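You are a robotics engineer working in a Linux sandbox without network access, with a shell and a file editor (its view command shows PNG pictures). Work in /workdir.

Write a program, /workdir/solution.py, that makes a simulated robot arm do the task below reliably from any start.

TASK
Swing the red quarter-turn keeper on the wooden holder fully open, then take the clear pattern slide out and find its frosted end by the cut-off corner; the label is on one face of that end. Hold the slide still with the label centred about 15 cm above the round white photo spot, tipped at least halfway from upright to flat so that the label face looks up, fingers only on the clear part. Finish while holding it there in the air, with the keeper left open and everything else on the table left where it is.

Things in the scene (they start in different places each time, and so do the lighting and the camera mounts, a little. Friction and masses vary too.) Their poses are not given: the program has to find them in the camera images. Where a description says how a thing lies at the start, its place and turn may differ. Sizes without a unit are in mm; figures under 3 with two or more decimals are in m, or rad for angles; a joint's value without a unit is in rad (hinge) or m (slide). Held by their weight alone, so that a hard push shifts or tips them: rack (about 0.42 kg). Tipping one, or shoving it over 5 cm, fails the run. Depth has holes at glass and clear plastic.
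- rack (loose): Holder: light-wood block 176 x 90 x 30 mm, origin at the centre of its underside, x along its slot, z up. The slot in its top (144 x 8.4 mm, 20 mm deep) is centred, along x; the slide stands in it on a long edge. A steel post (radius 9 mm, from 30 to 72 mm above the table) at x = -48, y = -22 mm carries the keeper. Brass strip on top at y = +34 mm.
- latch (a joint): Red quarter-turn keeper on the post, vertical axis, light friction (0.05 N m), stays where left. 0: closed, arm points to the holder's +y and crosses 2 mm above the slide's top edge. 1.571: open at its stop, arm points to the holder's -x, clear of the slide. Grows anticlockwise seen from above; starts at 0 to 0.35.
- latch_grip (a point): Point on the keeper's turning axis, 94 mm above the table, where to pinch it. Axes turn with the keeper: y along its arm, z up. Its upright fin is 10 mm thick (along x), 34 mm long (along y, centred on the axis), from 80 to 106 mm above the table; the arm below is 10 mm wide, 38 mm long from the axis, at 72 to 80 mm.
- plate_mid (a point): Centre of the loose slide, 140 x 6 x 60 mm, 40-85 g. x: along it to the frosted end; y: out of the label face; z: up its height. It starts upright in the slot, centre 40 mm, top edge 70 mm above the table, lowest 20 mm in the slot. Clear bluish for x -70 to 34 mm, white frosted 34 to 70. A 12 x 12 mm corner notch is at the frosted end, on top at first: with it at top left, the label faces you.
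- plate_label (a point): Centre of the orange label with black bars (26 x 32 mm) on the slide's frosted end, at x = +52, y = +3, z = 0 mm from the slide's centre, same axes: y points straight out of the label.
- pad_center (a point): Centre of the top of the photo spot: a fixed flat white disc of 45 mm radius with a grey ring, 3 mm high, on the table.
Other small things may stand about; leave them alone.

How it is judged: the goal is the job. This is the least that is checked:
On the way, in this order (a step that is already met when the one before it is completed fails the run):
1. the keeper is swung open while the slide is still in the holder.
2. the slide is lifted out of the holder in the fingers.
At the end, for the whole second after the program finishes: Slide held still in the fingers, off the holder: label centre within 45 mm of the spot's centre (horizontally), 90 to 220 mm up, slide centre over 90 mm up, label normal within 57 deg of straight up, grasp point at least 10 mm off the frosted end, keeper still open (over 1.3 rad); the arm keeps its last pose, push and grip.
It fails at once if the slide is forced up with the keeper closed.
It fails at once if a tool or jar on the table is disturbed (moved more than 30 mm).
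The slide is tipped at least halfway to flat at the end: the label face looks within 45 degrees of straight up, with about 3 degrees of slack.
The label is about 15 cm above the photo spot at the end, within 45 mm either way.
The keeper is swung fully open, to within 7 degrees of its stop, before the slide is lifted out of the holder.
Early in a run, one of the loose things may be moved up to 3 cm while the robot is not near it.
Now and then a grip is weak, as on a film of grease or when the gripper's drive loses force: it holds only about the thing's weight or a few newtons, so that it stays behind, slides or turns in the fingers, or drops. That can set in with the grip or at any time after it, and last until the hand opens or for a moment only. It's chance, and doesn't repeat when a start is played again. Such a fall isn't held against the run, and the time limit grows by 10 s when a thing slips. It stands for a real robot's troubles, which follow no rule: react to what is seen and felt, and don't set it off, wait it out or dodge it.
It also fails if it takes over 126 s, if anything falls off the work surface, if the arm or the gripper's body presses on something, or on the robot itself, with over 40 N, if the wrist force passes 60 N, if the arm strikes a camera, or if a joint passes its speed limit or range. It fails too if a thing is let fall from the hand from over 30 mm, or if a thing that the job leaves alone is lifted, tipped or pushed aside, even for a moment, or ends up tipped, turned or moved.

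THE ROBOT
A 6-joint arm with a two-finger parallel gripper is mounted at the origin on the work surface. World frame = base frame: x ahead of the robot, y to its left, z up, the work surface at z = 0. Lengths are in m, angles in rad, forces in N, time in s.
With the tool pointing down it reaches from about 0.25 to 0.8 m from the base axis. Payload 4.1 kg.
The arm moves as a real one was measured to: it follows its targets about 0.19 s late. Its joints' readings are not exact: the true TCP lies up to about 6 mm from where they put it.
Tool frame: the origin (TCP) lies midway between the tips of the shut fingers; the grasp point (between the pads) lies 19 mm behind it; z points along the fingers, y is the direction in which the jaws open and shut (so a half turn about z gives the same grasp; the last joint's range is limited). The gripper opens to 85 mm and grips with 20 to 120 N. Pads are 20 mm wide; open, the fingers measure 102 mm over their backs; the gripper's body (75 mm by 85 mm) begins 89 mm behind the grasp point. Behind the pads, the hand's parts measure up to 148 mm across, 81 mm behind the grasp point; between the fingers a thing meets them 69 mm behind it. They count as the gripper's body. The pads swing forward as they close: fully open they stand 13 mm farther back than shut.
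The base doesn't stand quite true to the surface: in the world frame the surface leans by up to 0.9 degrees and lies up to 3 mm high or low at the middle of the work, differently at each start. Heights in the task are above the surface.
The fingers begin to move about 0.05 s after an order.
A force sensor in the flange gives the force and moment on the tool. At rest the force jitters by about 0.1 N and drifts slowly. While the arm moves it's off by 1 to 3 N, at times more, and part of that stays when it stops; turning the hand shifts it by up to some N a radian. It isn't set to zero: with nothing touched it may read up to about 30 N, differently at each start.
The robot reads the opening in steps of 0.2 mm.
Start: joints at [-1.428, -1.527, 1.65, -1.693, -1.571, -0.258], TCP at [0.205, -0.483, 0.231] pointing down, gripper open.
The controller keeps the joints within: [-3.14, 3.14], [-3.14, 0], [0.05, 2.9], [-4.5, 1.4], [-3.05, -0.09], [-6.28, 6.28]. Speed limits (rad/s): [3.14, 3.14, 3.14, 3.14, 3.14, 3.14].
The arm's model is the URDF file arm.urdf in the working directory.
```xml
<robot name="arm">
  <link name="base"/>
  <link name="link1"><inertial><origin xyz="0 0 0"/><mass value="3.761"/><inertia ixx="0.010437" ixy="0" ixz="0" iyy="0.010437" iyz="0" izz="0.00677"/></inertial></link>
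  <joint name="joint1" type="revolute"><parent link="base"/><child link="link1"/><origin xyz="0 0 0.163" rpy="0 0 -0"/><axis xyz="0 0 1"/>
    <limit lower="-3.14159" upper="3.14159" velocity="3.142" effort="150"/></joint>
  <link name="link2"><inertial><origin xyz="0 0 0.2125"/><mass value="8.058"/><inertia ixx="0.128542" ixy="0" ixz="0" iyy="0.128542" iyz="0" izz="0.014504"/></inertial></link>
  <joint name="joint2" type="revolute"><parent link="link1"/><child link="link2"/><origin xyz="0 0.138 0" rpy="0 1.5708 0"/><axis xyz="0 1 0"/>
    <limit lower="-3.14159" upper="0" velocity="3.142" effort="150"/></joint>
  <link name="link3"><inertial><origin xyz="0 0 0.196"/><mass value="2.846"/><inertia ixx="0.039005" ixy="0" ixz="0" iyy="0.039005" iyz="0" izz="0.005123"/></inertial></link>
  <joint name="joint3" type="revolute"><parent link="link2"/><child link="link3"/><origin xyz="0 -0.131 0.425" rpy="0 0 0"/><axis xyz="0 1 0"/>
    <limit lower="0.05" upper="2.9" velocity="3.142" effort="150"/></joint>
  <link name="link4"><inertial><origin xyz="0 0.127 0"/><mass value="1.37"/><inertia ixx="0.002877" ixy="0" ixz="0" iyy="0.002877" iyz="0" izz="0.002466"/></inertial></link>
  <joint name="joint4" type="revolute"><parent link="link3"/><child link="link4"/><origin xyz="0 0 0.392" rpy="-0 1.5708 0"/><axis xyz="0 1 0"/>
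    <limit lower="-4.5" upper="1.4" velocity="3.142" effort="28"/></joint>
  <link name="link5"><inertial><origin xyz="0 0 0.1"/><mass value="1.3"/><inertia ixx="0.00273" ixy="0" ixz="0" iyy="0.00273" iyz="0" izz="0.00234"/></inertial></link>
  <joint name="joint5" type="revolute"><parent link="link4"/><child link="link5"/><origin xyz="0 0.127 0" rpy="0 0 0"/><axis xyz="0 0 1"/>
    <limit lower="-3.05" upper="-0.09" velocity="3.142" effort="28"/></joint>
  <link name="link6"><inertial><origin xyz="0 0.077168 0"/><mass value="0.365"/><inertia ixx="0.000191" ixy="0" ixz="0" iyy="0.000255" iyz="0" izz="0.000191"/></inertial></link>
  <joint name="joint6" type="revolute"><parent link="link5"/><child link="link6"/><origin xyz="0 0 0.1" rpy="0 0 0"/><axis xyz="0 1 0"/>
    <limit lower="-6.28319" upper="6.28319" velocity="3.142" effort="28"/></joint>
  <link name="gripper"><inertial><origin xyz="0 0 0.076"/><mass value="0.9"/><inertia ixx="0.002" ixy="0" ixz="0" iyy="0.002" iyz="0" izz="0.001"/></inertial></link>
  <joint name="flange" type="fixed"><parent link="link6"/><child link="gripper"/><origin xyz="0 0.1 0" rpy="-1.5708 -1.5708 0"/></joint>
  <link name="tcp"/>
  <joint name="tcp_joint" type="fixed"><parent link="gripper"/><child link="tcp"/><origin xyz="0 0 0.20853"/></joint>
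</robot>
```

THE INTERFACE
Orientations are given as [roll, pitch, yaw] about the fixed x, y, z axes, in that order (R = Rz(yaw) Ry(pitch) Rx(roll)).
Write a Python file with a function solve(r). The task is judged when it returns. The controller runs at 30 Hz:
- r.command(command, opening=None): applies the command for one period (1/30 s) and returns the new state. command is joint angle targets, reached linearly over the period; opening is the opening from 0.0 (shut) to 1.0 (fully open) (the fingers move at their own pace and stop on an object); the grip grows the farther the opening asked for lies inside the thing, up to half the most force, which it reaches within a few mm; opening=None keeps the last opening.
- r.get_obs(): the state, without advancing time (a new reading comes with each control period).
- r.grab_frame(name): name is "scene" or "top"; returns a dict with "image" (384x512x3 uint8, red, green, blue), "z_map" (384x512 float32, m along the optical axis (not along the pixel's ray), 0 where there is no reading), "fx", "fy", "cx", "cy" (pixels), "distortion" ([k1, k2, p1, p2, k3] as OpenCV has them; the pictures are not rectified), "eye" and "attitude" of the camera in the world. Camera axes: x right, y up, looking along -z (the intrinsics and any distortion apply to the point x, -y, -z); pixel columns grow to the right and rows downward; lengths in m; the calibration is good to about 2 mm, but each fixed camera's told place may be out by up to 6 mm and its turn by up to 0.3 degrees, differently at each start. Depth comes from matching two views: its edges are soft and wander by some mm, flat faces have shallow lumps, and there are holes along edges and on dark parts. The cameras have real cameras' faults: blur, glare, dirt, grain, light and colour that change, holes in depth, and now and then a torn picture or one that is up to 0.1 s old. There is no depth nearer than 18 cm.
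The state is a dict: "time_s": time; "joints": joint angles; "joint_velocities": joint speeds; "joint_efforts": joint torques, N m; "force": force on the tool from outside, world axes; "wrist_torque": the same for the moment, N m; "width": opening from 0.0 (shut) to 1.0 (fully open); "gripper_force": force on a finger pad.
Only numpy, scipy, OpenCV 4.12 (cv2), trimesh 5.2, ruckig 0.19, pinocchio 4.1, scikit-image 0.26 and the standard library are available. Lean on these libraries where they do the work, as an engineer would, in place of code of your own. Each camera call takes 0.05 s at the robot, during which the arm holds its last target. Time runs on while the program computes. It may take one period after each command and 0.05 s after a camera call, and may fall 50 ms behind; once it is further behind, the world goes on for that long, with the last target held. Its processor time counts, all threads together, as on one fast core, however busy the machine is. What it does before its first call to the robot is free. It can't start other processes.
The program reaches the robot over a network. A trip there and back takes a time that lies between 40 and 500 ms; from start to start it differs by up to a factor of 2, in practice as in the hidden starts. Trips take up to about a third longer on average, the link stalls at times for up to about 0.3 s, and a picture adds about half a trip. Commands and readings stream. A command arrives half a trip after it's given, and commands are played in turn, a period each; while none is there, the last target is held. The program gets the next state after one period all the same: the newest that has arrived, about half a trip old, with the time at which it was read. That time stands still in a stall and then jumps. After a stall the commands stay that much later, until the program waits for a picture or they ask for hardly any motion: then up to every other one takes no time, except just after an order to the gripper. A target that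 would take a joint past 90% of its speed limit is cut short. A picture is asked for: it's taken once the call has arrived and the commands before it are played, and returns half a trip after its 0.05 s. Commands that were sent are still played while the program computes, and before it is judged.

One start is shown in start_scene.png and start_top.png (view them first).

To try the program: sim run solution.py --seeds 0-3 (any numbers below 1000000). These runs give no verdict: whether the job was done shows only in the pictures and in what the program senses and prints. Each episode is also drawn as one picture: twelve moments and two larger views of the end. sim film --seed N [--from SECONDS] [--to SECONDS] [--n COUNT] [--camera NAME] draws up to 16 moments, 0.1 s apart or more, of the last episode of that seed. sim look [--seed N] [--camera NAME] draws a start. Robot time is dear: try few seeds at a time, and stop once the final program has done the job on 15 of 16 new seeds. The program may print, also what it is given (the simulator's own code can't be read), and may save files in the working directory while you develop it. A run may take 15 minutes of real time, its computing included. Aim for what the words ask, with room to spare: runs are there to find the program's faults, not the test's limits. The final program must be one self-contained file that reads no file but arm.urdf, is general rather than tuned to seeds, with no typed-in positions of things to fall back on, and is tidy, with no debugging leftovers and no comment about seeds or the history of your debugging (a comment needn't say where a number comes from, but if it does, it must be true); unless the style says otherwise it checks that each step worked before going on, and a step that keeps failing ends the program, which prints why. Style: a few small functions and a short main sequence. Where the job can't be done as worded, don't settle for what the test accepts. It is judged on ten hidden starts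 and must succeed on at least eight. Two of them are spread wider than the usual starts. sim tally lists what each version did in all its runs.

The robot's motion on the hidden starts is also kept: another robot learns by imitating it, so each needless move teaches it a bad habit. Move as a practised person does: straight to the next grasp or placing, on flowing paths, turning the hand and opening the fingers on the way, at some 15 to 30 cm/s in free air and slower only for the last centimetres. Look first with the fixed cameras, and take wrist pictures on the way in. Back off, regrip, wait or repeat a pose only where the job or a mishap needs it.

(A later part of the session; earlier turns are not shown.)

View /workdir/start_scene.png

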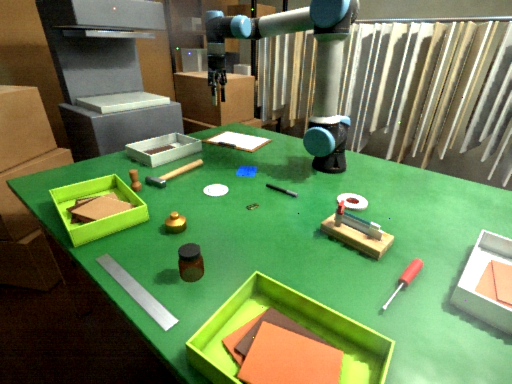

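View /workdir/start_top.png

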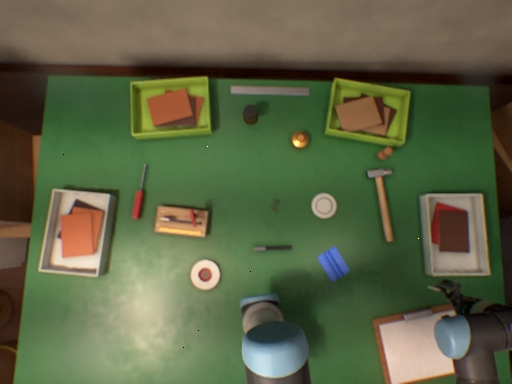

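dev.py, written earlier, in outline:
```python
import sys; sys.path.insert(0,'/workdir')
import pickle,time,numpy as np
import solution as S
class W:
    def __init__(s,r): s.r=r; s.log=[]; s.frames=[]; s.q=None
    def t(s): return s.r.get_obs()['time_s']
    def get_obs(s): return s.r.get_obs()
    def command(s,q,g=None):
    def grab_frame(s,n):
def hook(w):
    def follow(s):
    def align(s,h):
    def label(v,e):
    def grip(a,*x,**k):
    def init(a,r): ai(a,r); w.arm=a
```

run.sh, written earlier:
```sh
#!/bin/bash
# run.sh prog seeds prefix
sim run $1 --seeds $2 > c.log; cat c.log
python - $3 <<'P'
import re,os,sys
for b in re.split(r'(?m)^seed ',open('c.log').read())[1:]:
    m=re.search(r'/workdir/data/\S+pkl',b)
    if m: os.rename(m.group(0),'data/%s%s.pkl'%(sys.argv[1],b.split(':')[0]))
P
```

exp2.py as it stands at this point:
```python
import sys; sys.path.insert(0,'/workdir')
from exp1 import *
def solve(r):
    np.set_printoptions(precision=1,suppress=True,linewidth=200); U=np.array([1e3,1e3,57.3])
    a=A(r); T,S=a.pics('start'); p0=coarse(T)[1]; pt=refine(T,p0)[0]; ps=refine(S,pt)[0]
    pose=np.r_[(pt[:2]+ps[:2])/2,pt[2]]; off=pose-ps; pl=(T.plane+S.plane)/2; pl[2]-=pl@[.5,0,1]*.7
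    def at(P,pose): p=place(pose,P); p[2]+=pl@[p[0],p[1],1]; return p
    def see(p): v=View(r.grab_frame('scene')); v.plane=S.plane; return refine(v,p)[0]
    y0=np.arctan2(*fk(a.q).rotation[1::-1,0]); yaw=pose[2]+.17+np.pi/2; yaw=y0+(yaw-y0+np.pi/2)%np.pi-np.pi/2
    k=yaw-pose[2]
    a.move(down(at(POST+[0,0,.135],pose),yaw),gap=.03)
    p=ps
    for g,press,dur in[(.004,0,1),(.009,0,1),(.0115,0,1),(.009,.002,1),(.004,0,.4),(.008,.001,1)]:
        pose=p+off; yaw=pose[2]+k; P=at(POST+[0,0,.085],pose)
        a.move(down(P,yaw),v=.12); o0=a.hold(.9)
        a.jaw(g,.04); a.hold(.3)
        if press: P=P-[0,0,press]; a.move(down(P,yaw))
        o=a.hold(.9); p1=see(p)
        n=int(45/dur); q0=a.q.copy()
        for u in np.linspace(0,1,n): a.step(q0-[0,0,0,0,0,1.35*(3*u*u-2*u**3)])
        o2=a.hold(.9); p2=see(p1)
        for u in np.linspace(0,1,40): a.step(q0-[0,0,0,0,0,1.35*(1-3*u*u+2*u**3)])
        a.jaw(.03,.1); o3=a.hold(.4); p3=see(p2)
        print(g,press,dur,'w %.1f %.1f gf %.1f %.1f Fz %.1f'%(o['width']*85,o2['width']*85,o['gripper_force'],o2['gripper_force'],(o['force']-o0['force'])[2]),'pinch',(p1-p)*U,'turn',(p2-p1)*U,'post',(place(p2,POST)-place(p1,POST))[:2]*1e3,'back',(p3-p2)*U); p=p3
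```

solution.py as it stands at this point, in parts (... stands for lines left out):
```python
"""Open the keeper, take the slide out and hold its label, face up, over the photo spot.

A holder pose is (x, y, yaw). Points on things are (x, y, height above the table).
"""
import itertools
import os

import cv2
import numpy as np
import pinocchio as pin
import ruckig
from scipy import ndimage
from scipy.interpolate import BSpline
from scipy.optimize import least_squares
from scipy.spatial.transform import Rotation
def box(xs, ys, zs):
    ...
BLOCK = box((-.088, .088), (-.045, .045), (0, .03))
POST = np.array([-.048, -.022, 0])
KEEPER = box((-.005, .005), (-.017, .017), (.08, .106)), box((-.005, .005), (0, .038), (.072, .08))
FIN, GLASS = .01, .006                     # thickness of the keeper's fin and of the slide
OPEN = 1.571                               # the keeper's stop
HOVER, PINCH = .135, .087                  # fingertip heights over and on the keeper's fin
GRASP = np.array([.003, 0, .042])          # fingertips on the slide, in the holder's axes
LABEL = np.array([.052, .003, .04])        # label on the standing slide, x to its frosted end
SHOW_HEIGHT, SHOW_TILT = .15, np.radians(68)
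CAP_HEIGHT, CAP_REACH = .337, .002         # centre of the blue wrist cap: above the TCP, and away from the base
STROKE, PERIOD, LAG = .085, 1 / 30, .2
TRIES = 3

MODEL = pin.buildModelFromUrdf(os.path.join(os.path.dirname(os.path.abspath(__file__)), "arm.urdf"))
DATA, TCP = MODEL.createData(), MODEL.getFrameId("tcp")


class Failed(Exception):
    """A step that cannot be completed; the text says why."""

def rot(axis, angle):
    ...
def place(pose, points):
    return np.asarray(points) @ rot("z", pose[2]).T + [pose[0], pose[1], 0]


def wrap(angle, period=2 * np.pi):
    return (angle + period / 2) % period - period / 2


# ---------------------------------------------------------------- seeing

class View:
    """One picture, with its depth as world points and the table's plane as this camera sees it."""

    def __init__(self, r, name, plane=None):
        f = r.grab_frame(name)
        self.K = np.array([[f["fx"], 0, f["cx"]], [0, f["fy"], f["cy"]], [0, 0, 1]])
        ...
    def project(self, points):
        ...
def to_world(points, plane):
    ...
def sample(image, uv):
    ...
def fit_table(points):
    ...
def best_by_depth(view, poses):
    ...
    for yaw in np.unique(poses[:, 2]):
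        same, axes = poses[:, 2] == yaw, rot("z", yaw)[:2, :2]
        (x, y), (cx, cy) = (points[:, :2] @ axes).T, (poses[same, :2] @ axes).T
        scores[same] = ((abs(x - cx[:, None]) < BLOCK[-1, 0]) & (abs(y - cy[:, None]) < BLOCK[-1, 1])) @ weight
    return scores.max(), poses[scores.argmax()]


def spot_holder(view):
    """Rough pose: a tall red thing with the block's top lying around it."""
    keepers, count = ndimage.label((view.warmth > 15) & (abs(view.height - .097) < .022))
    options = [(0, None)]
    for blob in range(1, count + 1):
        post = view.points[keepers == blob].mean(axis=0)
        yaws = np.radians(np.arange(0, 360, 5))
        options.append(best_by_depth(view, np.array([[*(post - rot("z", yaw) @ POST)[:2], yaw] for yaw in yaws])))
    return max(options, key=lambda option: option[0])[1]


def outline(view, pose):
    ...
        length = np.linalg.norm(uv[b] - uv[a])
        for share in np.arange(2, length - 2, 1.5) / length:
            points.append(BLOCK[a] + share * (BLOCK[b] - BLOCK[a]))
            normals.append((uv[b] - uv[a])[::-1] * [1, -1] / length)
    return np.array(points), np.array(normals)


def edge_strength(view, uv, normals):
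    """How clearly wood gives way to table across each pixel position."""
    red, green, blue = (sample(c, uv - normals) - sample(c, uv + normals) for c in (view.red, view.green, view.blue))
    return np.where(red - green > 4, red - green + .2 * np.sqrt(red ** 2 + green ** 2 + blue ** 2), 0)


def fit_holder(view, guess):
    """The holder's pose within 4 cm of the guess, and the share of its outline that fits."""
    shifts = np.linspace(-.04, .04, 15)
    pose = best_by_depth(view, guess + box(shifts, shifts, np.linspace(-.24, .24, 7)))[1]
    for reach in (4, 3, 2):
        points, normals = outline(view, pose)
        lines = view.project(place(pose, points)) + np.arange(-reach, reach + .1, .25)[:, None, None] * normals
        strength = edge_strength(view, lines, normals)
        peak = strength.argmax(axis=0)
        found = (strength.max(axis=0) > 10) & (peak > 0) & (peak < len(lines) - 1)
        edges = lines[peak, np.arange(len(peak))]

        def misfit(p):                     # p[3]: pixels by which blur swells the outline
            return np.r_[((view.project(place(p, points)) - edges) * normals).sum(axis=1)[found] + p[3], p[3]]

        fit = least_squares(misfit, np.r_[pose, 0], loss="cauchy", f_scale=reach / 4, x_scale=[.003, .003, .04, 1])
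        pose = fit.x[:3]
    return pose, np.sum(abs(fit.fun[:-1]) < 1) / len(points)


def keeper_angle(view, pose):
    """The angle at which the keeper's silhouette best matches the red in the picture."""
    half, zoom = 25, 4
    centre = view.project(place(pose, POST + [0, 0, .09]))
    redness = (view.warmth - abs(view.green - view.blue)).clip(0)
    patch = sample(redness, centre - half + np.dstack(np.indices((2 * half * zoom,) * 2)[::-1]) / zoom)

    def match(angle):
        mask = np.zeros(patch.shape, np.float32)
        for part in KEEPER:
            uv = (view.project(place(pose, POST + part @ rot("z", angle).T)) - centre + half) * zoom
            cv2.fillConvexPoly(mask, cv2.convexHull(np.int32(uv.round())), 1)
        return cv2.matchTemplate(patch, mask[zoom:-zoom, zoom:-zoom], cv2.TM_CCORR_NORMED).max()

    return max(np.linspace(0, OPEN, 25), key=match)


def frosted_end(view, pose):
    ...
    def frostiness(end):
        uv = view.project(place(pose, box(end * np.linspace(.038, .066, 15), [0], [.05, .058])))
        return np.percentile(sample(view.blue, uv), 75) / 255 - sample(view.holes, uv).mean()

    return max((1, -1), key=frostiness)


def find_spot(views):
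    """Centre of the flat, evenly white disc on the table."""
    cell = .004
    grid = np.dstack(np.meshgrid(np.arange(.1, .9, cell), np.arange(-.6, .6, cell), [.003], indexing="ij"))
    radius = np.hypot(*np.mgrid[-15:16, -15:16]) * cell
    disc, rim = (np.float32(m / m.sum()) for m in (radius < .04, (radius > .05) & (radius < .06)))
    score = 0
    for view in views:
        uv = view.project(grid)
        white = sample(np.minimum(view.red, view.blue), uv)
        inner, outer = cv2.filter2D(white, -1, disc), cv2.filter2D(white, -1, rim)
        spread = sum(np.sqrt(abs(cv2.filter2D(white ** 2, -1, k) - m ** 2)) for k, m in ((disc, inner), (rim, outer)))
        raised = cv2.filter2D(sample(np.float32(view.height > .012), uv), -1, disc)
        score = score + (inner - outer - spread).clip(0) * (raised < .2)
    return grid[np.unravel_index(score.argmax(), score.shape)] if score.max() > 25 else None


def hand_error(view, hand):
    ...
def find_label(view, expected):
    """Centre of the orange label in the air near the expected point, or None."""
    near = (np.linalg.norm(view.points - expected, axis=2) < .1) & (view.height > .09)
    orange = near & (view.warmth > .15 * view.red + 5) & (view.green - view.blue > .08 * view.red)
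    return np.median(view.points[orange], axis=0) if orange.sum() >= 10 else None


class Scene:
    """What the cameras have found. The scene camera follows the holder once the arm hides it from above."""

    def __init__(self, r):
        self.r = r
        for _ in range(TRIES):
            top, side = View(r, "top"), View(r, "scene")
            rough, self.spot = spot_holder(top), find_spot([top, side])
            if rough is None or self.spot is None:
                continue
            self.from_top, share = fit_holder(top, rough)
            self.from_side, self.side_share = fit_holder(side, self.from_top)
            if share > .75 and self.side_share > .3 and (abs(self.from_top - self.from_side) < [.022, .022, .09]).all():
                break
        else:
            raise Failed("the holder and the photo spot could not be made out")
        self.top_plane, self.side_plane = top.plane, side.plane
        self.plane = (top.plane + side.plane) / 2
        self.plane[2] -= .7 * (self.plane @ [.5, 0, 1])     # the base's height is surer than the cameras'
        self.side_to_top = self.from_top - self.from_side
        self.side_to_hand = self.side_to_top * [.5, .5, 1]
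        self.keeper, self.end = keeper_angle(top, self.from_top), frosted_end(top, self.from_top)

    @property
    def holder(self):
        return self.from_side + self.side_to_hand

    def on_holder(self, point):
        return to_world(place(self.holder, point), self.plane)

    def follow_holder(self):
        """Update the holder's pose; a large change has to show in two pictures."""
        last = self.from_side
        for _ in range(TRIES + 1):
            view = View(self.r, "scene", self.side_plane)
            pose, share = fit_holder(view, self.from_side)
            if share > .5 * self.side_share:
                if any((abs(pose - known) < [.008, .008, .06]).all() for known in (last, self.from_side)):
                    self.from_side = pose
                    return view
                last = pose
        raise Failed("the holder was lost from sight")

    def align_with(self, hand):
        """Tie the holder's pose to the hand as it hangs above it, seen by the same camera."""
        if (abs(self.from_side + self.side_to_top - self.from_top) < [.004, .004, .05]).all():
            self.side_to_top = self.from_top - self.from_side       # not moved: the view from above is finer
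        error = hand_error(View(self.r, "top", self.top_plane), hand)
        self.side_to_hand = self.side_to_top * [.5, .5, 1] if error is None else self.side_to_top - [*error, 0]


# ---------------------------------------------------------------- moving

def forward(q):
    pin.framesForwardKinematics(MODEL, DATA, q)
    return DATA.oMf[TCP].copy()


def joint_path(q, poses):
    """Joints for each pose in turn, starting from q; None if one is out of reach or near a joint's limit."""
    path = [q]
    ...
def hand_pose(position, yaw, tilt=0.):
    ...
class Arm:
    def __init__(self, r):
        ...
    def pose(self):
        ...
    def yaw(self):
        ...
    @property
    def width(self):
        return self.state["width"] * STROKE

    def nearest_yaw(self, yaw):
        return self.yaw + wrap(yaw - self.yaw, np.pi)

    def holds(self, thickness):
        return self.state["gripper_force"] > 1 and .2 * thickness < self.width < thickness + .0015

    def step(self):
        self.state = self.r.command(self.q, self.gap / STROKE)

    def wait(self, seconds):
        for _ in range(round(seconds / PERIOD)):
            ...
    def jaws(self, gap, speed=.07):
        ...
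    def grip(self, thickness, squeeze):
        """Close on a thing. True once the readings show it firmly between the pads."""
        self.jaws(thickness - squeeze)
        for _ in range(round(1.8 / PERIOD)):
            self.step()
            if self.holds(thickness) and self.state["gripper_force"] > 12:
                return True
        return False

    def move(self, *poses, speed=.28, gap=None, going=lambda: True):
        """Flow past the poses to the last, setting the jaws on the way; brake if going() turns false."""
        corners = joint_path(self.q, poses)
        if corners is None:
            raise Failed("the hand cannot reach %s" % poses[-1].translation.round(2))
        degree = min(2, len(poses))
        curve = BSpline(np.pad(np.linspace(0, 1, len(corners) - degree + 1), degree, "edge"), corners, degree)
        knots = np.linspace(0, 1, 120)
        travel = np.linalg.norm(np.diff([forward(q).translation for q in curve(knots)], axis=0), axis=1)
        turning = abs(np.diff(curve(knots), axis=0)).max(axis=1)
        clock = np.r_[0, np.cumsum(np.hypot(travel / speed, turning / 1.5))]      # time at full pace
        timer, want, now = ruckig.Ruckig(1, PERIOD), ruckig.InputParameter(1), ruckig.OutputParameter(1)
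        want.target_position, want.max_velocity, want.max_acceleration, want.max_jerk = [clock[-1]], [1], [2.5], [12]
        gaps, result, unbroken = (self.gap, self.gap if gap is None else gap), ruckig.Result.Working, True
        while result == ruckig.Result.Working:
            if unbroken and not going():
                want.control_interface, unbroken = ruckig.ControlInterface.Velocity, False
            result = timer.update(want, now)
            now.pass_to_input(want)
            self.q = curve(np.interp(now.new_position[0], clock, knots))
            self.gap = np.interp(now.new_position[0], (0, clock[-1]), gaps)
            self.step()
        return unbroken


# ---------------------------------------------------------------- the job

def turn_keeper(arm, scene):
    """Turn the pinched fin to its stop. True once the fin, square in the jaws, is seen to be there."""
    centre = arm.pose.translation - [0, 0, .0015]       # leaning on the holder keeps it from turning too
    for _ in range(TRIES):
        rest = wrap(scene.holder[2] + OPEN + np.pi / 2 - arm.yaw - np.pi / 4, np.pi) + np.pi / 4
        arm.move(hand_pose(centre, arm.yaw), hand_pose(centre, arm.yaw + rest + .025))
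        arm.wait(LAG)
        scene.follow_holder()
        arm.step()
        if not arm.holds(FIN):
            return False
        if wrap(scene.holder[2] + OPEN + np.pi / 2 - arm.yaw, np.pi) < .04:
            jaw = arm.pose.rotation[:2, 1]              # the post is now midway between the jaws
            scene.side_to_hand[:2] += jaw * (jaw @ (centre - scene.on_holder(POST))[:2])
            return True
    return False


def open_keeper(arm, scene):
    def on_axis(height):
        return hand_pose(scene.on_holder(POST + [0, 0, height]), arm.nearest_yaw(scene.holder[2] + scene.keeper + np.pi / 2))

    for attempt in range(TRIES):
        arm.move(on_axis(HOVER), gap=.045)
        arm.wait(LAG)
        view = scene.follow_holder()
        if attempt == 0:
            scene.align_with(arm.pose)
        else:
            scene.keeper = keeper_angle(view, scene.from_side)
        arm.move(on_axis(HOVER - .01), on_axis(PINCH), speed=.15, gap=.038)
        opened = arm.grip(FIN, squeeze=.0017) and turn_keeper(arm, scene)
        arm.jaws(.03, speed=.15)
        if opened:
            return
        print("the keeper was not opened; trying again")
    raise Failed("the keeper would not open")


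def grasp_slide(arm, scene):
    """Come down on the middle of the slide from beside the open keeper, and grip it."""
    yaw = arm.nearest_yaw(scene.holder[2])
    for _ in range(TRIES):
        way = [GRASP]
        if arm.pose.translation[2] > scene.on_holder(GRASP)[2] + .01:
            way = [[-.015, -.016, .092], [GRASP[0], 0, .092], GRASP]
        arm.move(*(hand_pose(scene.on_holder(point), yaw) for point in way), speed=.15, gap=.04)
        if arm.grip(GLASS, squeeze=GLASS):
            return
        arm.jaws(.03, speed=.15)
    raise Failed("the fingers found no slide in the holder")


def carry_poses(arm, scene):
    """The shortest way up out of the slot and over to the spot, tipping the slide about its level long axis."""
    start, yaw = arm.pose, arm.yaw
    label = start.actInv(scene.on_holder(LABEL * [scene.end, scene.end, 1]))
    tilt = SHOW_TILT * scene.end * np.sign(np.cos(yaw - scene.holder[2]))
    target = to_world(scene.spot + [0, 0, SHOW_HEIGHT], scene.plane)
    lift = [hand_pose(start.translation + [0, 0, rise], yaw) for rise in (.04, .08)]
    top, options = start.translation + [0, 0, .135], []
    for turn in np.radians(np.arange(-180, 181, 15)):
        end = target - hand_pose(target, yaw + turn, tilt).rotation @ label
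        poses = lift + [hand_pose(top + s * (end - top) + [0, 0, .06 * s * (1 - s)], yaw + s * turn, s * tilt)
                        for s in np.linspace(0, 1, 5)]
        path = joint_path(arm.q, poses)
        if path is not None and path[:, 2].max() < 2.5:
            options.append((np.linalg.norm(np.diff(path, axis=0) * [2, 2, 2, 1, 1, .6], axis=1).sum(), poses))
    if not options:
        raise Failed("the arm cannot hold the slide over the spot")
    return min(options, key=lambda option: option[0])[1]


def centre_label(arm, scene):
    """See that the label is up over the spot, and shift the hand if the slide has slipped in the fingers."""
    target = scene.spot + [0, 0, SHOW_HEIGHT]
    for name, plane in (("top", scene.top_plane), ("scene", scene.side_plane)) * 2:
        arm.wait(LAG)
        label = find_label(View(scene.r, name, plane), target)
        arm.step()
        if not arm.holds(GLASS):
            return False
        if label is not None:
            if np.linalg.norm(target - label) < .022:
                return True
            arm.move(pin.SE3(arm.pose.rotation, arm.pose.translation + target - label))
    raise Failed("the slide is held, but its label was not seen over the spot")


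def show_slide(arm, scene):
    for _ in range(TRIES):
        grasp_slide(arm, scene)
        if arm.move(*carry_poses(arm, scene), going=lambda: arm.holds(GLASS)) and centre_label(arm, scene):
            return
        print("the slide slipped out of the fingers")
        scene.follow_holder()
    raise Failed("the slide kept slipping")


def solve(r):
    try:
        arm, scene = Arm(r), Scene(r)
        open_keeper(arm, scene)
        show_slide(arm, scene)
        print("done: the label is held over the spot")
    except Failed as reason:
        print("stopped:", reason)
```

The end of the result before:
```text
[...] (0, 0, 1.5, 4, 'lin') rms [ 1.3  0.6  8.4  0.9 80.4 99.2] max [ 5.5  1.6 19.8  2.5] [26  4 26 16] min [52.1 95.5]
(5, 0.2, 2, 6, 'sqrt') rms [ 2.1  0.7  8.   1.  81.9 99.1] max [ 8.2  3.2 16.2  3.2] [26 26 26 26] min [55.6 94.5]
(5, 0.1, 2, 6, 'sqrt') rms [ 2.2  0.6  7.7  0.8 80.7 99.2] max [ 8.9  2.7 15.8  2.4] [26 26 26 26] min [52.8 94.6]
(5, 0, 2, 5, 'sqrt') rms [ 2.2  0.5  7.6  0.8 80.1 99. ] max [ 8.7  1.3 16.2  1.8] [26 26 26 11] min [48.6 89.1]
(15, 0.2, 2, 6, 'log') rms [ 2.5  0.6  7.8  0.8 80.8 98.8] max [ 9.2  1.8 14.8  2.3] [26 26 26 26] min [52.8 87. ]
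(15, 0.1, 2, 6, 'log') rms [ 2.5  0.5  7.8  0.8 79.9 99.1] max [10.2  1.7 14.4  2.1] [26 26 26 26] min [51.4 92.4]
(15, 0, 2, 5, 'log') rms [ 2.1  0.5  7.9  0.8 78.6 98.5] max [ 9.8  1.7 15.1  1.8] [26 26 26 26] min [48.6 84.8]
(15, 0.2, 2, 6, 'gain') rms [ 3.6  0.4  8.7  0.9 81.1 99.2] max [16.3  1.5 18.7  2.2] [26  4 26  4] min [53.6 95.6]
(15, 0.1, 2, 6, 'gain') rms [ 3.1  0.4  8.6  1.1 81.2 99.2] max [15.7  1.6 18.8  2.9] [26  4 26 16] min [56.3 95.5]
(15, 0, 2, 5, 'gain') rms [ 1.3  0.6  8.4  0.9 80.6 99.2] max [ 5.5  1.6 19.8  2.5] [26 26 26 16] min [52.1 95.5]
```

```bash
cd /workdir; cat > ev2.py <<'E'
exec(open('ev.py').read().split('for a in[')[0])
src=open('solution.py').read(); fh=src[src.index('def fit_holder'):src.index('def keeper_angle')]
def run(name):
    o=[]
    for k,T,r0,s0,s1 in D:
        pt,st=S.fit_holder(T,r0); p0,h0=S.fit_holder(s0,pt); p1,h1=S.fit_holder(s1,p0)
        o.append([np.linalg.norm((p1-p0)[:2])*1e3,abs(p1-p0)[2]*57.3,np.linalg.norm((pt-p0)[:2])*1e3,abs(pt-p0)[2]*57.3,min(h0,h1)*100,st*100])
    o=np.array(o); print(name,'rms',np.sqrt((o**2).mean(0)),'max',o.max(0)[:4],o.argmax(0)[:4],'min',o.min(0)[4:],np.sort(o[:,0])[-4:])
for sig,blur in((.7,0),):
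  for es in [(5,.1,2,6,'sqrt'),(5,.05,2,5,'sqrt')]:
    for nm,code in dict(base=fh,r322=fh.replace('(4, 3, 2)','(3, 2, 2)'),r22=fh.replace('(4, 3, 2)','(2.5, 2, 1.5)'),
      nogrow=fh.replace('+ p[3], p[3]]','+ p[3], 4*p[3]]'),
      soft=fh.replace('"cauchy"','"soft_l1"'),
      soft3=fh.replace('"cauchy"','"soft_l1"').replace('(4, 3, 2)','(3, 2, 2)'),
      wide=fh.replace('reach / 4','1.').replace('(4, 3, 2)','(3, 2, 2)')).items():
        exec(code,S.__dict__); S.edge_strength=mk(*es); run(nm)
E
OMP_NUM_THREADS=1 python ev2.py
```

```text
base rms [ 2.2  0.6  7.7  0.8 80.7 99.2] max [ 8.9  2.7 15.8  2.4] [26 26 26 26] min [52.8 94.6] [2.9 3.4 5.7 8.9]
r322 rms [ 1.9  0.5  7.4  1.2 81.2 98.9] max [ 6.1  1.6 13.5  4.2] [ 4  4 21 26] min [57.1 87. ] [3.3 3.7 5.  6.1]
r22 rms [ 1.8  0.4  7.3  1.1 79.5 97.6] max [ 6.2  1.3 13.5  3.3] [ 4  4 21 26] min [38.6 79.3] [3.2 3.4 3.6 6.2]
nogrow rms [ 2.2  0.7  7.7  0.9 80.8 99.2] max [ 8.7  2.8 15.9  2.5] [26 26 26 26] min [54.2 94.6] [2.6 2.7 5.2 8.7]
soft rms [ 1.9  0.9  7.7  0.9 81.9 99.3] max [ 8.8  4.2 15.6  2. ] [26 26 26 11] min [57.7 95.5] [1.2 2.8 2.9 8.8]
soft3 rms [ 1.3  0.5  7.4  0.9 81.7 99.3] max [ 4.7  1.8 13.5  2.1] [ 4  4 21 10] min [54.9 95.5] [1.6 2.4 2.7 4.7]
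wide rms [ 1.8  1.3  7.6  0.9 81.7 99.3] max [ 6.8  6.4 15.2  2.2] [26 26 26 26] min [59.4 95.5] [1.6 2.7 5.1 6.8]
base rms [ 2.3  0.6  7.7  0.8 80.5 99. ] max [ 9.1  2.2 16.1  2. ] [26 26 26 26] min [50. 88.] [1.7 3.3 6.2 9.1]
r322 rms [ 2.   0.5  7.3  1.2 80.7 98.9] max [ 6.7  1.5 13.4  4.4] [ 4 10 21 26] min [58.6 85.9] [3.5 4.  5.3 6.7]
r22 rms [ 2.   0.4  7.3  1.1 78.6 95.9] max [ 7.   1.2 13.3  3.6] [ 4  4 21 26] min [38.6 79.3] [3.8 3.8 4.3 7. ]
nogrow rms [ 2.2  0.6  7.7  0.8 80.5 99. ] max [ 8.9  2.2 16.   2.1] [26 26 26 26] min [50. 88.] [1.7 3.1 5.6 8.9]
soft rms [ 1.8  0.8  7.7  0.8 81.5 99.4] max [ 8.1  3.9 16.3  1.7] [26 26 26 11] min [62.  95.5] [1.4 2.4 3.1 8.1]
soft3 rms [ 1.3  0.4  7.3  1.  81.5 99.3] max [ 3.5  1.2 13.4  3.1] [26  4 21 26] min [62.  95.5] [2.  3.3 3.3 3.5]
wide rms [ 1.6  0.4  7.3  1.1 81.5 99.3] max [ 5.9  1.5 13.4  3.7] [ 4  4 21 26] min [60.  95.5] [2.  3.3 3.5 5.9]
```

```bash
cd /workdir; python - <<'E'
s=open('solution.py').read()
def rep(a,b):
    global s
    assert s.count(a)==1,a
    s=s.replace(a,b)
a=s.index('def edge_strength'); b=s.index('def fit_holder')
s=s[:a]+'''def edge_strength(view, uv, normals):
    """How clearly wood gives way to table across each pixel position, in shade as in light."""
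    step = np.array([np.sqrt(sample(c, uv - normals) + 5) - np.sqrt(sample(c, uv + normals) + 5)
                     for c in (view.red, view.green, view.blue)])
    return np.where(step[0] - step[1] > .1, step[0] - step[1] + .08 * np.linalg.norm(step, axis=0), 0)


'''+s[b:]
rep("strength.max(axis=0) > 10","strength.max(axis=0) > .27")
rep("(4, 3, 2)","(3, 2, 2)")
rep('loss="cauchy", f_scale=reach / 4','loss="soft_l1", f_scale=reach / 4')
rep("[.004, .004, .05]","[.005, .005, .05]")
rep(".337, .002",".333, .002")
rep("def find_spot(",'''def slide_stands(view, pose):
    """Whether the clear glass, which gives no depth, rises from the slot."""
    uv = view.project(place(pose, box(np.linspace(-.03, .03, 13), [0], [.055, .062])))
    return sample(ndimage.maximum_filter(view.holes, 3), uv).mean() > .5


def find_spot(''')
rep("""        scene.follow_holder()
    raise Failed("the slide kept""","""        if not slide_stands(scene.follow_holder(), scene.from_side):
            raise Failed("the slide fell outside its slot")
    raise Failed("the slide kept""")
open('solution.py','w').write(s)
E
cat > slip.py <<'E'
import dev,numpy as np,solution as S
def make(kind):
  class W(dev.W):
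    st=0;p0=None
    def command(s,q,g=None):
        p=S.forward(q).translation; tilt=np.degrees(np.arccos(np.clip(-S.forward(q).rotation[2,2],-1,1)))
        if g<.01 and s.p0 is None: s.p0=p
        if s.p0 is not None and s.st==0:
            if {'stay':p[2]-s.p0[2]>.001,'low':p[2]-s.p0[2]>.05,'mid':tilt>15,'late':tilt>45}[kind]: s.st=1; print('SLIP',s.t())
        if 0<s.st<(19 if kind=='stay' else 12): s.st+=1; g=.1
        return super().command(q,g)
  def solve(r):
    w=[]
    def mk(r): w.append(W(r)); return w[0]
    old=S.solve
    def run(x):
        old(x)
        for i in range(30): x.command(x.q,.02 if w[0].log[-1][1]<.05 else w[0].log[-1][1])
        x.grab_frame('top'); x.grab_frame('scene')
    S.solve=run; dev.solve(r,mk)
  return solve
E
for k in stay low mid late; do printf "import sys; sys.path.insert(0,'/workdir')\nimport slip\nsolve=slip.make('$k')\n" > slip_$k.py; done
i=30; for k in stay low mid late; do ./run.sh slip_$k.py $i-$((i+1)) k | grep -v -e printed -e pkl | sed 's/(forces smoothed.*limit)//'; i=$((i+2)); done
```

```text
seed 30: ran (27.47 s, 0.59 s of it while the program computed)
  peaks : {'wrist_N': 22.61, 'joint_speed': 0.47}
    t 6.0 holder d [-0.6 -1.  -0.1] post d [-0.7 -1. ] k 0.33
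    holder [460.8  98.   46.4] align [4.8 1.9 0.1] keeper 0.33 end 1 spot [488. -40.   3.]
    True t 9.1 grip w 8.9 f 18.7
    t 11.6 holder d [-0.5 -0.5  0.7] post d [ 0.  -0.7] k 1.58
    True t 14.4 grip w 4.4 f 28.1
    SLIP 14.5417
    the slide slipped out of the fingers
    t 16.8 holder d [-1.4  2.7 -0.1] post d [-1.4  2.7] k 1.32
    True t 20.0 grip w 3.9 f 40.8
    t 23.1 label [-5.1  1.5 -4.2] q [-50. -68.  99. -58. -55. -74.]
    done: the label is held over the spot
    carry force min 0.0 width 0.0..40.1
seed 31: ran (25.4 s, 0.53 s of it while the program computed)
  peaks : {'wrist_N': 20.51, 'joint_speed': 0.46}
    t 5.3 holder d [-1.9 -1.4  0.8] post d [-1.7 -2.2] k 0.05
    holder [481.8 -45.4 348.5] align [ 0.2  2.8 -0.8] keeper 0.07 end 1 spot [436. 188.   3.]
    True t 8.0 grip w 9.1 f 14.9
    t 10.6 holder d [3.5 1.4 0. ] post d [3.5 1.4] k 1.60
    True t 13.2 grip w 5.2 f 14.6
    SLIP 13.3417
    the slide slipped out of the fingers
    t 15.3 holder d [-0.  -0.2 -0.4] post d [-0.1  0.1] k 1.61
    True t 18.1 grip w 3.9 f 39.6
    t 21.2 label [ 6.8 -1.8 -0.9] q [-33. -87. 124. -71. -42. -63.]
    done: the label is held over the spot
    carry force min 0.0 width 0.0..40.1
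seed 30 drawn, picture: /workdir/pics/film_51_30.png
seed 31 drawn, picture: /workdir/pics/film_51_31.png
2 run
seed 32: ran (19.52 s, 0.83 s of it while the program computed)
  peaks : {'wrist_N': 13.03, 'joint_speed': 0.47}
    t 6.1 holder d [-0.3 -0.3  0. ] post d [-0.3 -0.3] k 0.20
    holder [589.3 101.7 305.7] align [ 2.1 -4.2 -0. ] keeper 0.20 end 1 spot [ 480. -100.    3.]
    True t 8.6 grip w 8.9 f 18.6
    t 11.1 holder d [-3.3  1.4  0.8] post d [-3.6  0.8] k 1.58
    True t 13.6 grip w 5.2 f 14.8
    SLIP 14.0333
    the slide slipped out of the fingers
    t 16.0 holder d [-1.7 -1.  -0.3] post d [-1.5 -0.8] k 1.84
    stopped: the slide fell outside its slot
    carry force min 0.0 width 0.0..8.6
seed 33: ran (30.4 s, 0.68 s of it while the program computed)
  peaks : {'wrist_N': 14.53, 'joint_speed': 0.47}
    t 7.2 holder d [-1.6 -0.3 -0.3] post d [-1.4 -0.1] k 0.07
    holder [453.6 304.3 288.7] align [ 3.6 -4.7  0.3] keeper 0.07 end 1 spot [ 560. -160.    3.]
    True t 10.1 grip w 9.1 f 14.0
    t 12.8 holder d [ 2.6 -0.4  3.3] post d [ 0.4 -2.5] k 1.54
    True t 15.6 grip w 4.9 f 18.4
    SLIP 16.1333
    the slide slipped out of the fingers
    t 18.4 holder d [-0.5 -0.  -0.5] post d [-0.1  0.3] k 0.94
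    True t 21.8 grip w 5.2 f 14.4
    t 26.0 label [ 5.6  0.3 -1.1] q [  -0.  -59.  107. -154. -157.  -17.]
    done: the label is held over the spot
    carry force min 0.0 width 0.0..40.1
seed 32 drawn, picture: /workdir/pics/film_53_32.png
seed 33 drawn, picture: /workdir/pics/film_53_33.png
2 run
seed 34: ran (20.13 s, 0.46 s of it while the program computed)
  peaks : {'wrist_N': 20.38, 'joint_speed': 0.47}
    t 4.8 holder d [-0.3 -0.4  0.3] post d [-0.1 -0.6] k 0.26
    holder [ 480.6 -141.7   38.8] align [ 1.9  3.3 -0.3] keeper 0.26 end 1 spot [384. 296.   3.]
    True t 7.5 grip w 8.6 f 19.1
    t 10.0 holder d [ 0.2 -0.9  0.9] post d [ 0.9 -1.3] k 1.58
    True t 12.6 grip w 4.9 f 17.5
    SLIP 13.8667
    the slide slipped out of the fingers
    t 16.2 holder d [-0.6 -0.3  0. ] post d [-0.6 -0.3] k 1.38
    stopped: the slide fell outside its slot
    carry force min 0.0 width 0.0..8.6
seed 35: ran (22.15 s, 0.56 s of it while the program computed)
  peaks : {'wrist_N': 17.21, 'joint_speed': 0.47}
    t 6.6 holder d [ 1.3  0.7 -0.3] post d [1.3 0.5] k 0.40
    holder [446.  208.1 167.4] align [0.7 3.8 0.3] keeper 0.39 end 1 spot [ 388. -212.    3.]
    True t 9.4 grip w 8.9 f 18.6
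    t 11.8 holder d [ 0.5 -1.3  2.2] post d [0.1 0.6] k 1.56
    True t 14.7 grip w 2.7 f 60.2
    SLIP 15.7583
    the slide slipped out of the fingers
    t 18.0 holder d [-0.  -0.   0.1] post d [-0.   0.1] k 1.37
    stopped: the slide fell outside its slot
    carry force min 0.0 width 0.0..8.6
seed 34 drawn, picture: /workdir/pics/film_55_34.png
seed 35 drawn, picture: /workdir/pics/film_55_35.png
2 run
seed 36: ran (22.03 s, 0.33 s of it while the program computed)
  peaks : {'wrist_N': 17.31, 'joint_speed': 0.45}
    t 5.8 holder d [ 0.2 -0.  -0.1] post d [0.2 0.1] k 0.26
    holder [ 523.  -130.8  322.5] align [ 0.8 -1.1  0.1] keeper 0.26 end 1 spot [480. 176.   3.]
    True t 8.6 grip w 9.1 f 14.2
    t 11.3 holder d [-6.1  2.4  1.4] post d [-6.4  1.1] k 1.57
    True t 14.0 grip w 5.2 f 15.2
    SLIP 15.7417
    t 17.7 label [-0.6  1.5 -6.4] q [-34. -87. 126. -80. -35. -54.]
    done: the label is held over the spot
    carry force min 0.0 width 2.5..8.6
seed 37: ran (19.12 s, 0.64 s of it while the program computed)
  peaks : {'wrist_N': 12.64, 'joint_speed': 0.47}
    t 3.9 holder d [ 0.1  0.5 -0.2] post d [-0.   0.5] k 0.13
    holder [ 436.5 -300.2   52.1] align [-3.3  0.4  0.2] keeper 0.13 end 1 spot [624. 316.   3.]
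    True t 6.4 grip w 9.1 f 14.7
    t 8.8 holder d [-2.   2.7  1.2] post d [-0.9  2.4] k 1.57
    True t 11.3 grip w 4.9 f 18.3
    SLIP 13.6
    the slide slipped out of the fingers
    t 15.4 holder d [-2.4  3.   0.5] post d [-1.9  2.9] k 0.78
    stopped: the slide fell outside its slot
    carry force min 0.0 width 2.2..8.6
seed 36 drawn, picture: /workdir/pics/film_57_36.png
seed 37 drawn, picture: /workdir/pics/film_57_37.png
2 run
```

```bash
cd /workdir; python - <<'E'
import pickle,cv2,numpy as np
rows=[]
for k in(32,34,35,37,36):
    F=pickle.load(open(f'data/k{k}.pkl','rb'))['frames']
    t,s=F[-2][3],F[-1][3]
    rows.append(np.hstack([cv2.resize(t['image'][100:300,100:420,::-1],(512,320)),cv2.resize(np.dstack([(t['z_map'][100:300,100:420]>0).astype(np.uint8)*200]*3),(512,320)),cv2.resize(s['image'][100:300,100:420,::-1],(512,320))]))
cv2.imwrite('pics/a.png',np.vstack(rows))
E
```

View /workdir/pics/a.png

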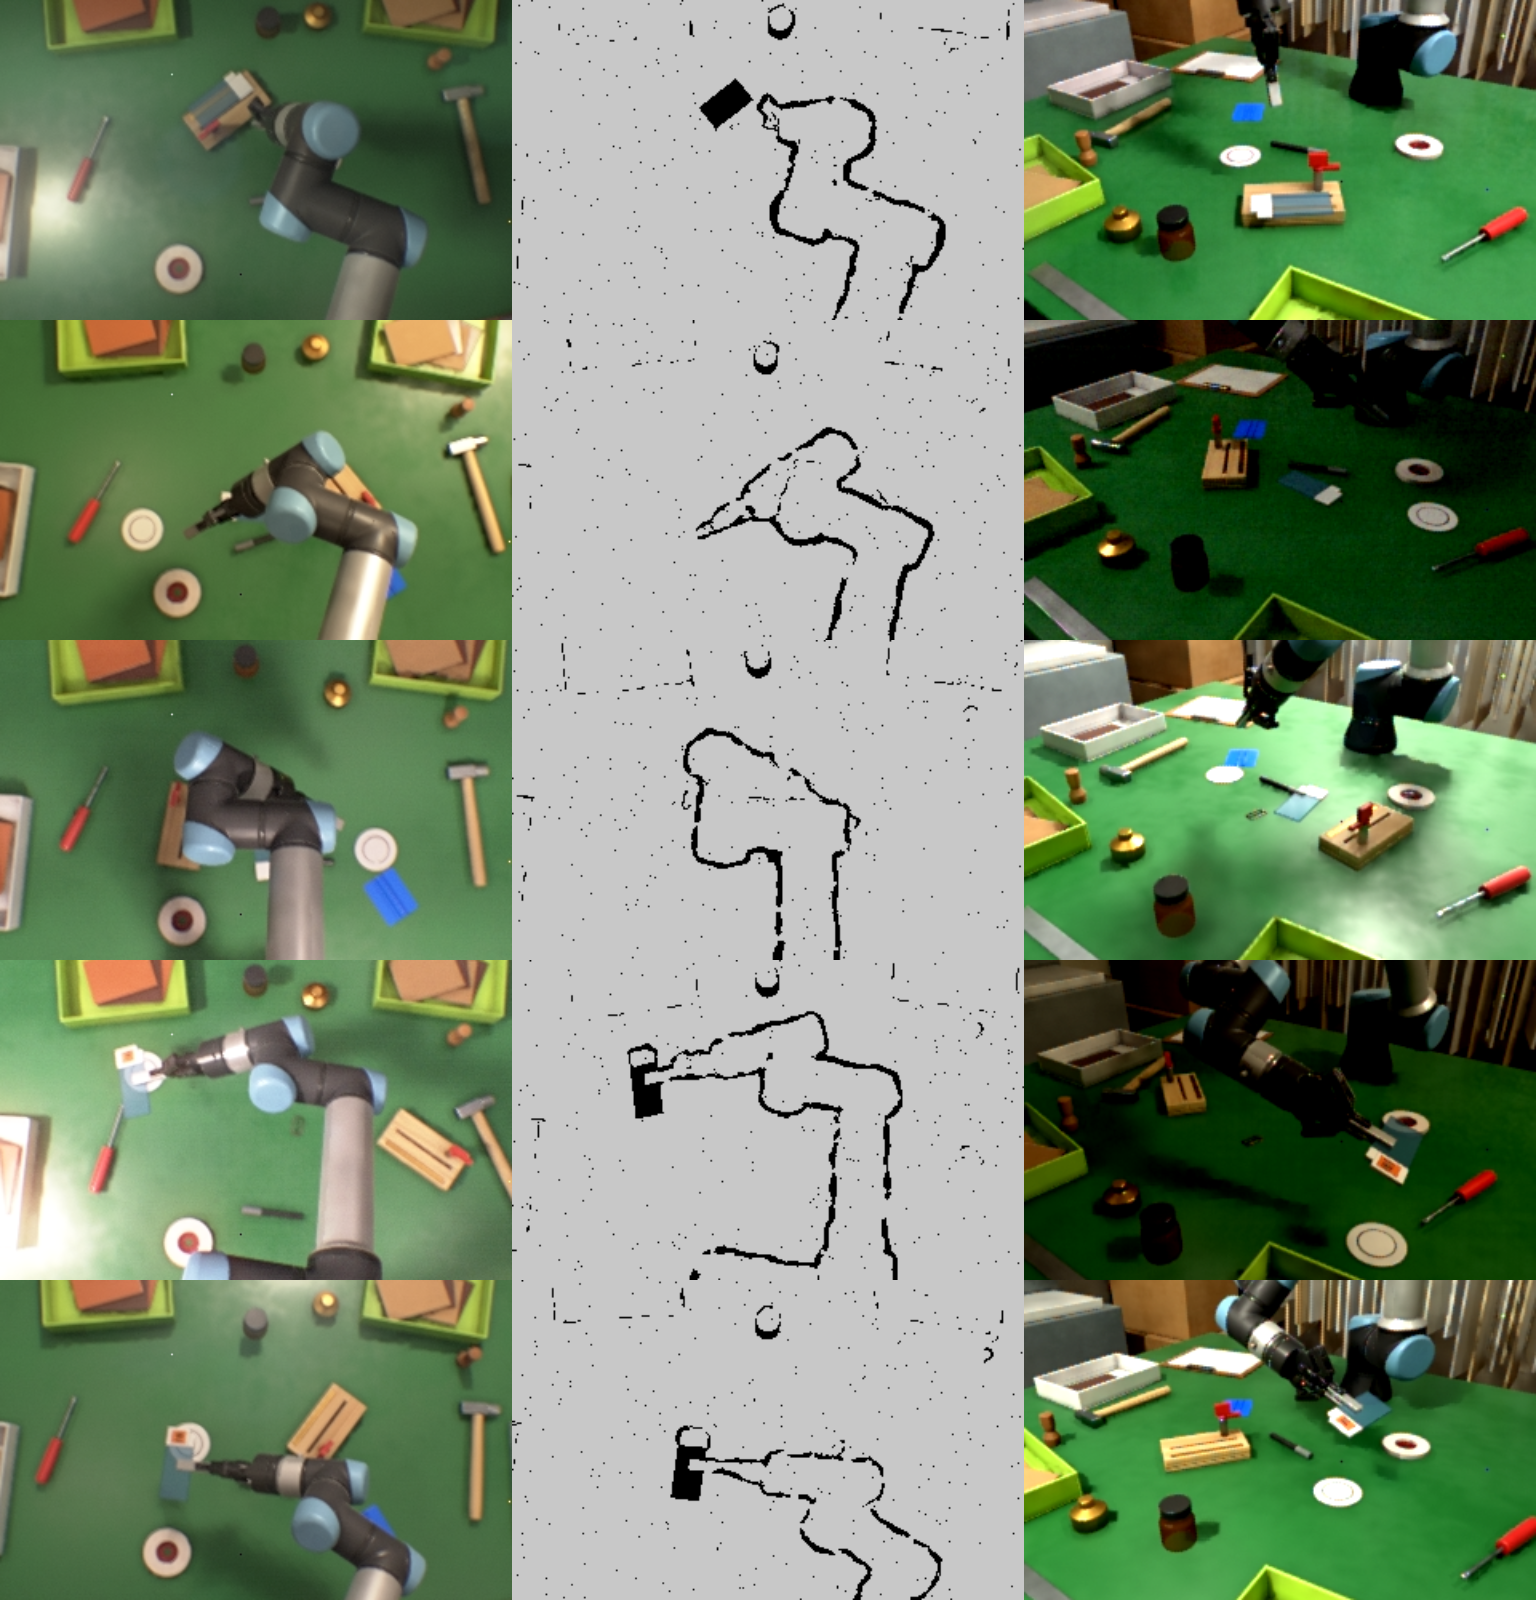

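```bash
cd /workdir; python - <<'E'
s=open('solution.py').read()
def rep(a,b):
    global s
    assert s.count(a)==1,a
    s=s.replace(a,b)
s=s.replace("spot_holder","find_holder")
rep("import itertools\nimport os\n","import itertools\n")
rep('os.path.join(os.path.dirname(os.path.abspath(__file__)), "arm.urdf")','"arm.urdf"')
a=s.index('class Scene:'); b=s.index('# ---------------------------------------------------------------- moving')
s=s[:a]+'''class Scene:
    """What the cameras have found. The side camera follows the holder once the arm hides it from above."""

    def __init__(self, r):
        self.r = r
        for apart in (.013, .022, .022):           # how far the two cameras may disagree
            top, side = View(r, "top"), View(r, "scene")
            rough, self.spot = find_holder(top), find_spot([top, side])
            if rough is None or self.spot is None:
                continue
            self.first_top, top_share = fit_holder(top, rough)
            self.first_side, side_share = fit_holder(side, self.first_top)
            if top_share > .7 and side_share > .3 and alike(self.first_top, self.first_side, apart, .1):
                break
        else:
            raise Failed("the holder and the photo spot could not be made out")
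        self.planes = {"top": top.plane, "scene": side.plane}
        self.plane = (top.plane + side.plane) / 2
        self.plane[2] -= .7 * (self.plane @ [.5, 0, 1])         # the base's height is surer than the cameras'
        self.seen = self.first_side                             # latest pose from the side camera
        self.offset = (self.first_top - self.seen) * [.5, .5, 1]        # from that to the arm's coordinates
        self.keeper, self.end = keeper_angle(top, self.first_top), frosted_end(top, self.first_top)

    @property
    def holder(self):
        return self.seen + self.offset

    def on_holder(self, point):
        return to_world(place(self.holder, point), self.plane)

    def look(self, camera):
        return View(self.r, camera, self.planes[camera])

    def follow_holder(self):
        """Update the holder's pose; a large change has to show in two pictures."""
        last = self.seen
        for _ in range(TRIES + 1):
            view = self.look("scene")
            pose, share = fit_holder(view, self.seen)
            if share > .25:
                if alike(pose, self.seen, .008, .06) or alike(pose, last, .008, .06):
                    self.seen = pose
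                    return view
                last = pose
        raise Failed("the holder was lost from sight")

    def align_with(self, hand):
        """Refine the offset from the top camera's sight of the hand as it hangs over the holder."""
        error = hand_error(self.look("top"), hand)
        if error is not None:
            moved = not alike(self.seen, self.first_side, .005, .05)
            self.offset = self.first_top - [*error, 0] - (self.first_side if moved else self.seen)


'''+s[b:]
rep('''# ---------------------------------------------------------------- seeing
''','''def alike(pose, other, distance, angle):
    return np.linalg.norm((pose - other)[:2]) < distance and abs(pose[2] - other[2]) < angle


# ---------------------------------------------------------------- seeing
''')
rep('''    def holds(self, thickness):
        return self.state["gripper_force"] > 1 and .2 * thickness < self.width < thickness + .0015
''','''    def has_something(self):
        return self.width > .0012

    def pinches(self, thickness, force):
        return self.state["gripper_force"] > force and self.has_something() and self.width < thickness + .0015
''')
rep('if self.holds(thickness) and self.state["gripper_force"] > 12:','if self.pinches(thickness, force=12):')
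rep("np.interp(now.new_position[0], (0, clock[-1]), gaps)","np.interp(now.new_position[0], (0, .6 * clock[-1]), gaps)")
a=s.index('def turn_keeper'); b=s.index('def carry_poses')
s=s[:a]+'''def turn_keeper(arm, scene):
    """Turn the pinched fin to its stop. True once the fin, square in the jaws, is seen to be there."""
    def still_to_turn():
        return wrap(scene.holder[2] + OPEN + np.pi / 4 - arm.yaw, np.pi) + np.pi / 4

    centre = arm.pose.translation - [0, 0, .0015]       # leaning on the holder keeps it from turning too
    for _ in range(TRIES):
        arm.move(hand_pose(centre, arm.yaw), hand_pose(centre, arm.yaw + still_to_turn() + .025))
        arm.wait(LAG)
        scene.follow_holder()
        arm.step()
        if not arm.pinches(FIN, force=1):
            return False
        if still_to_turn() < .04:
            jaw = arm.pose.rotation[:2, 1]              # the post is now midway between the jaws
            scene.offset[:2] += jaw * (jaw @ (centre - scene.on_holder(POST))[:2])
            return True
    return False


def open_keeper(arm, scene):
    def on_axis(height, yaw=None):
        yaw = arm.nearest_yaw(scene.holder[2] + scene.keeper + np.pi / 2) if yaw is None else yaw
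        return hand_pose(scene.on_holder(POST + [0, 0, height]), yaw)

    arm.move(on_axis(HOVER), gap=GAP)
    arm.wait(LAG)
    scene.follow_holder()
    scene.align_with(arm.pose)
    for _ in range(TRIES):
        arm.move(on_axis(HOVER - .01), on_axis(HOVER - .02), on_axis(PINCH), speed=.15)
        if arm.grip(FIN, squeeze=.0017) and turn_keeper(arm, scene):
            return arm.jaws(.025, speed=.15)
        print("the keeper is not open yet")
        arm.jaws(GAP, speed=.15)
        arm.move(on_axis(HOVER, arm.yaw))
        arm.wait(LAG)
        scene.keeper = keeper_angle(scene.follow_holder(), scene.seen)
    raise Failed("the keeper would not open")


def grasp_slide(arm, scene, via):
    """Pass the point via, come down on the middle of the slide's clear part and grip it."""
    yaw = arm.nearest_yaw(scene.holder[2])
    way = via, [*GRASP[:2], PINCH + .005], GRASP
    arm.move(*(hand_pose(scene.on_holder(point), yaw) for point in way), speed=.18, gap=GAP)
    for _ in range(TRIES):
        if arm.grip(GLASS, squeeze=GLASS):
            return
        print("no firm grip on the slide yet")
        arm.jaws(GAP, speed=.15)
    raise Failed("the slide could not be gripped")


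'''+s[b:]
a=s.index('def centre_label'); b=s.index('def solve')
s=s[:a]+'''def centre_label(arm, scene):
    """See that the label is up over the spot, and shift the hand if the slide has slipped in the fingers."""
    target = scene.spot + [0, 0, SHOW_HEIGHT]
    for camera in ("top", "scene") * 2:
        arm.wait(LAG)
        label = find_label(scene.look(camera), target)
        arm.step()
        if not arm.has_something():
            return False
        if label is not None:
            if np.linalg.norm(target - label) < .022:
                return True
            arm.move(pin.SE3(arm.pose.rotation, arm.pose.translation + target - label))
    raise Failed("the slide is held, but its label was not seen over the spot")


def show_slide(arm, scene):
    via = POST + [.036, .001, PINCH + .005]             # straight off the end of the open keeper's fin
    for _ in range(TRIES):
        grasp_slide(arm, scene, via)
        if arm.move(*carry_poses(arm, scene), going=arm.has_something) and centre_label(arm, scene):
            return
        print("the slide slipped out of the fingers")
        if not slide_stands(scene.follow_holder(), scene.seen):
            raise Failed("the slide fell outside its slot, where this grasp cannot take it")
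        via = [*GRASP[:2], HOVER + .02]
    raise Failed("the slide kept slipping")


'''+s[b:]
rep("STROKE, PERIOD, LAG = .085, 1 / 30, .2","STROKE, GAP = .085, .042                   # jaws fully open, and open to pass over a thing\nPERIOD, LAG = 1 / 30, .2")
open('solution.py','w').write(s)
d=open('dev.py').read().replace('from_side','seen').replace('side_to_hand','offset'); open('dev.py','w').write(d)
E
cat > slip_fin.py <<'E'
import sys; sys.path.insert(0,'/workdir')
import dev,solution as S
class W(dev.W):
    q0=None;st=0
    def command(s,q,g=None):
        if g<.1 and s.q0 is None: s.q0=q[5]
        if s.q0 is not None and s.st==0 and abs(q[5]-s.q0)>.5: s.st=1; print('SLACK',s.t())
        if s.st==1:
            if g>.3: s.st=2
            g=max(g,.3)
        return super().command(q,g)
def solve(r): dev.solve(r,W)
E
f(){ ./run.sh $1 $2 k | grep -v -e printed -e pkl | sed 's/(forces smoothed.*limit)//'; }; f slip_fin.py 38-39; f slip_late.py 37;  f slip_stay.py 40
```

```text
seed 38: ran (25.87 s, 0.87 s of it while the program computed)
  peaks : {'wrist_N': 17.91, 'joint_speed': 0.47}
    t 6.2 holder d [ 0.5  0.3 -0.1] post d [0.5 0.4] k 0.26
    holder [531.1 252.9  43.8] align [1.1 2.8 0.1] keeper 0.26 end 1 spot [ 532. -308.    3.]
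    True t 8.9 grip w 9.1 f 14.1
    SLACK 9.6
    t 11.4 holder d [-0.6 -0.8  0.5] post d [-0.1 -1. ] k 1.59
    the keeper is not open yet
    t 13.5 holder d [-0.  -0.5  0.2] post d [ 0.1 -0.6] k 1.58
    True t 15.7 grip w 9.1 f 14.4
    t 17.6 holder d [ 0.2 -0.7  1.1] post d [ 1.1 -1.1] k 1.58
    True t 20.1 grip w 5.2 f 14.8
    t 24.2 label [ 1.8  7.8 -5. ] q [-72. -69. 102. -74. -35. -55.]
    done: the label is held over the spot
    carry force min 59.9 width 3.0..3.0
seed 39: ran (26.63 s, 0.69 s of it while the program computed)
  peaks : {'wrist_N': 20.86, 'joint_speed': 0.47}
    t 5.4 holder d [-0.4 -0.8 -0.2] post d [-0.3 -0.7] k 0.07
    holder [ 539.2 -249.9  293.2] align [-4.3  4.8  0.2] keeper 0.07 end 1 spot [636.  92.   3.]
    True t 8.3 grip w 8.6 f 19.9
    SLACK 8.95
    t 11.7 holder d [-4.4  6.6 -0.8] post d [-3.8  7.2] k 1.61
    the keeper is not open yet
    t 13.7 holder d [ 0.2 -0.6  0.6] post d [-0.1 -0.9] k 1.60
    True t 16.4 grip w 8.9 f 17.6
    t 18.7 holder d [-3.   3.   0.6] post d [-3.3  2.7] k 1.59
    True t 21.3 grip w 3.4 f 46.6
    t 24.9 label [ 3.2 -4.3 -5. ] q [ -33.  -75.  117. -104.  -25.  -29.]
    done: the label is held over the spot
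    carry force min 59.8 width 3.0..3.0
seed 38 drawn, picture: /workdir/pics/film_59_38.png
seed 39 drawn, picture: /workdir/pics/film_59_39.png
2 run
seed 37: ran (19.16 s, 0.62 s of it while the program computed)
  peaks : {'wrist_N': 12.9, 'joint_speed': 0.47}
    t 3.9 holder d [-0.2  0.5 -0.4] post d [-0.5  0.6] k 0.14
    holder [ 437.1 -300.    52.1] align [-2.4  0.5  0.4] keeper 0.13 end 1 spot [624. 316.   3.]
    True t 6.4 grip w 8.9 f 19.8
    t 8.8 holder d [-1.1  2.6  1.4] post d [0.2 2.3] k 1.57
    True t 11.2 grip w 4.9 f 18.7
    SLIP 13.5833
    t 15.5 label [-0.2  1.1 -4.6] q [-10. -62.  95. -84. -29. -43.]
    done: the label is held over the spot
    carry force min 0.0 width 2.2..8.6
seed 37 drawn, picture: /workdir/pics/film_60_37.png
1 run
seed 40: ran (26.84 s, 0.73 s of it while the program computed)
  peaks : {'wrist_N': 18.36, 'joint_speed': 0.47}
    t 6.2 holder d [-0.2  0.  -0.1] post d [-0.1  0. ] k 0.20
    holder [507.  166.2 192.3] align [4.  0.1 0.1] keeper 0.20 end 1 spot [ 444. -120.    3.]
    True t 8.9 grip w 8.9 f 18.1
    t 11.3 holder d [-3.3 -2.1  0.3] post d [-3.4 -1.9] k 1.59
    True t 13.7 grip w 4.9 f 19.8
    SLIP 13.7917
    the slide slipped out of the fingers
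    t 16.6 holder d [-0.1 -0.3  0.1] post d [-0.2 -0.3] k 1.38
    True t 20.0 grip w 3.9 f 42.7
    t 23.1 label [-3.8 -1.6 -5.4] q [   4.  -71.  115. -120. -157.   16.]
    done: the label is held over the spot
    carry force min 0.0 width 0.0..42.0
seed 40 drawn, picture: /workdir/pics/film_61_40.png
1 run
```

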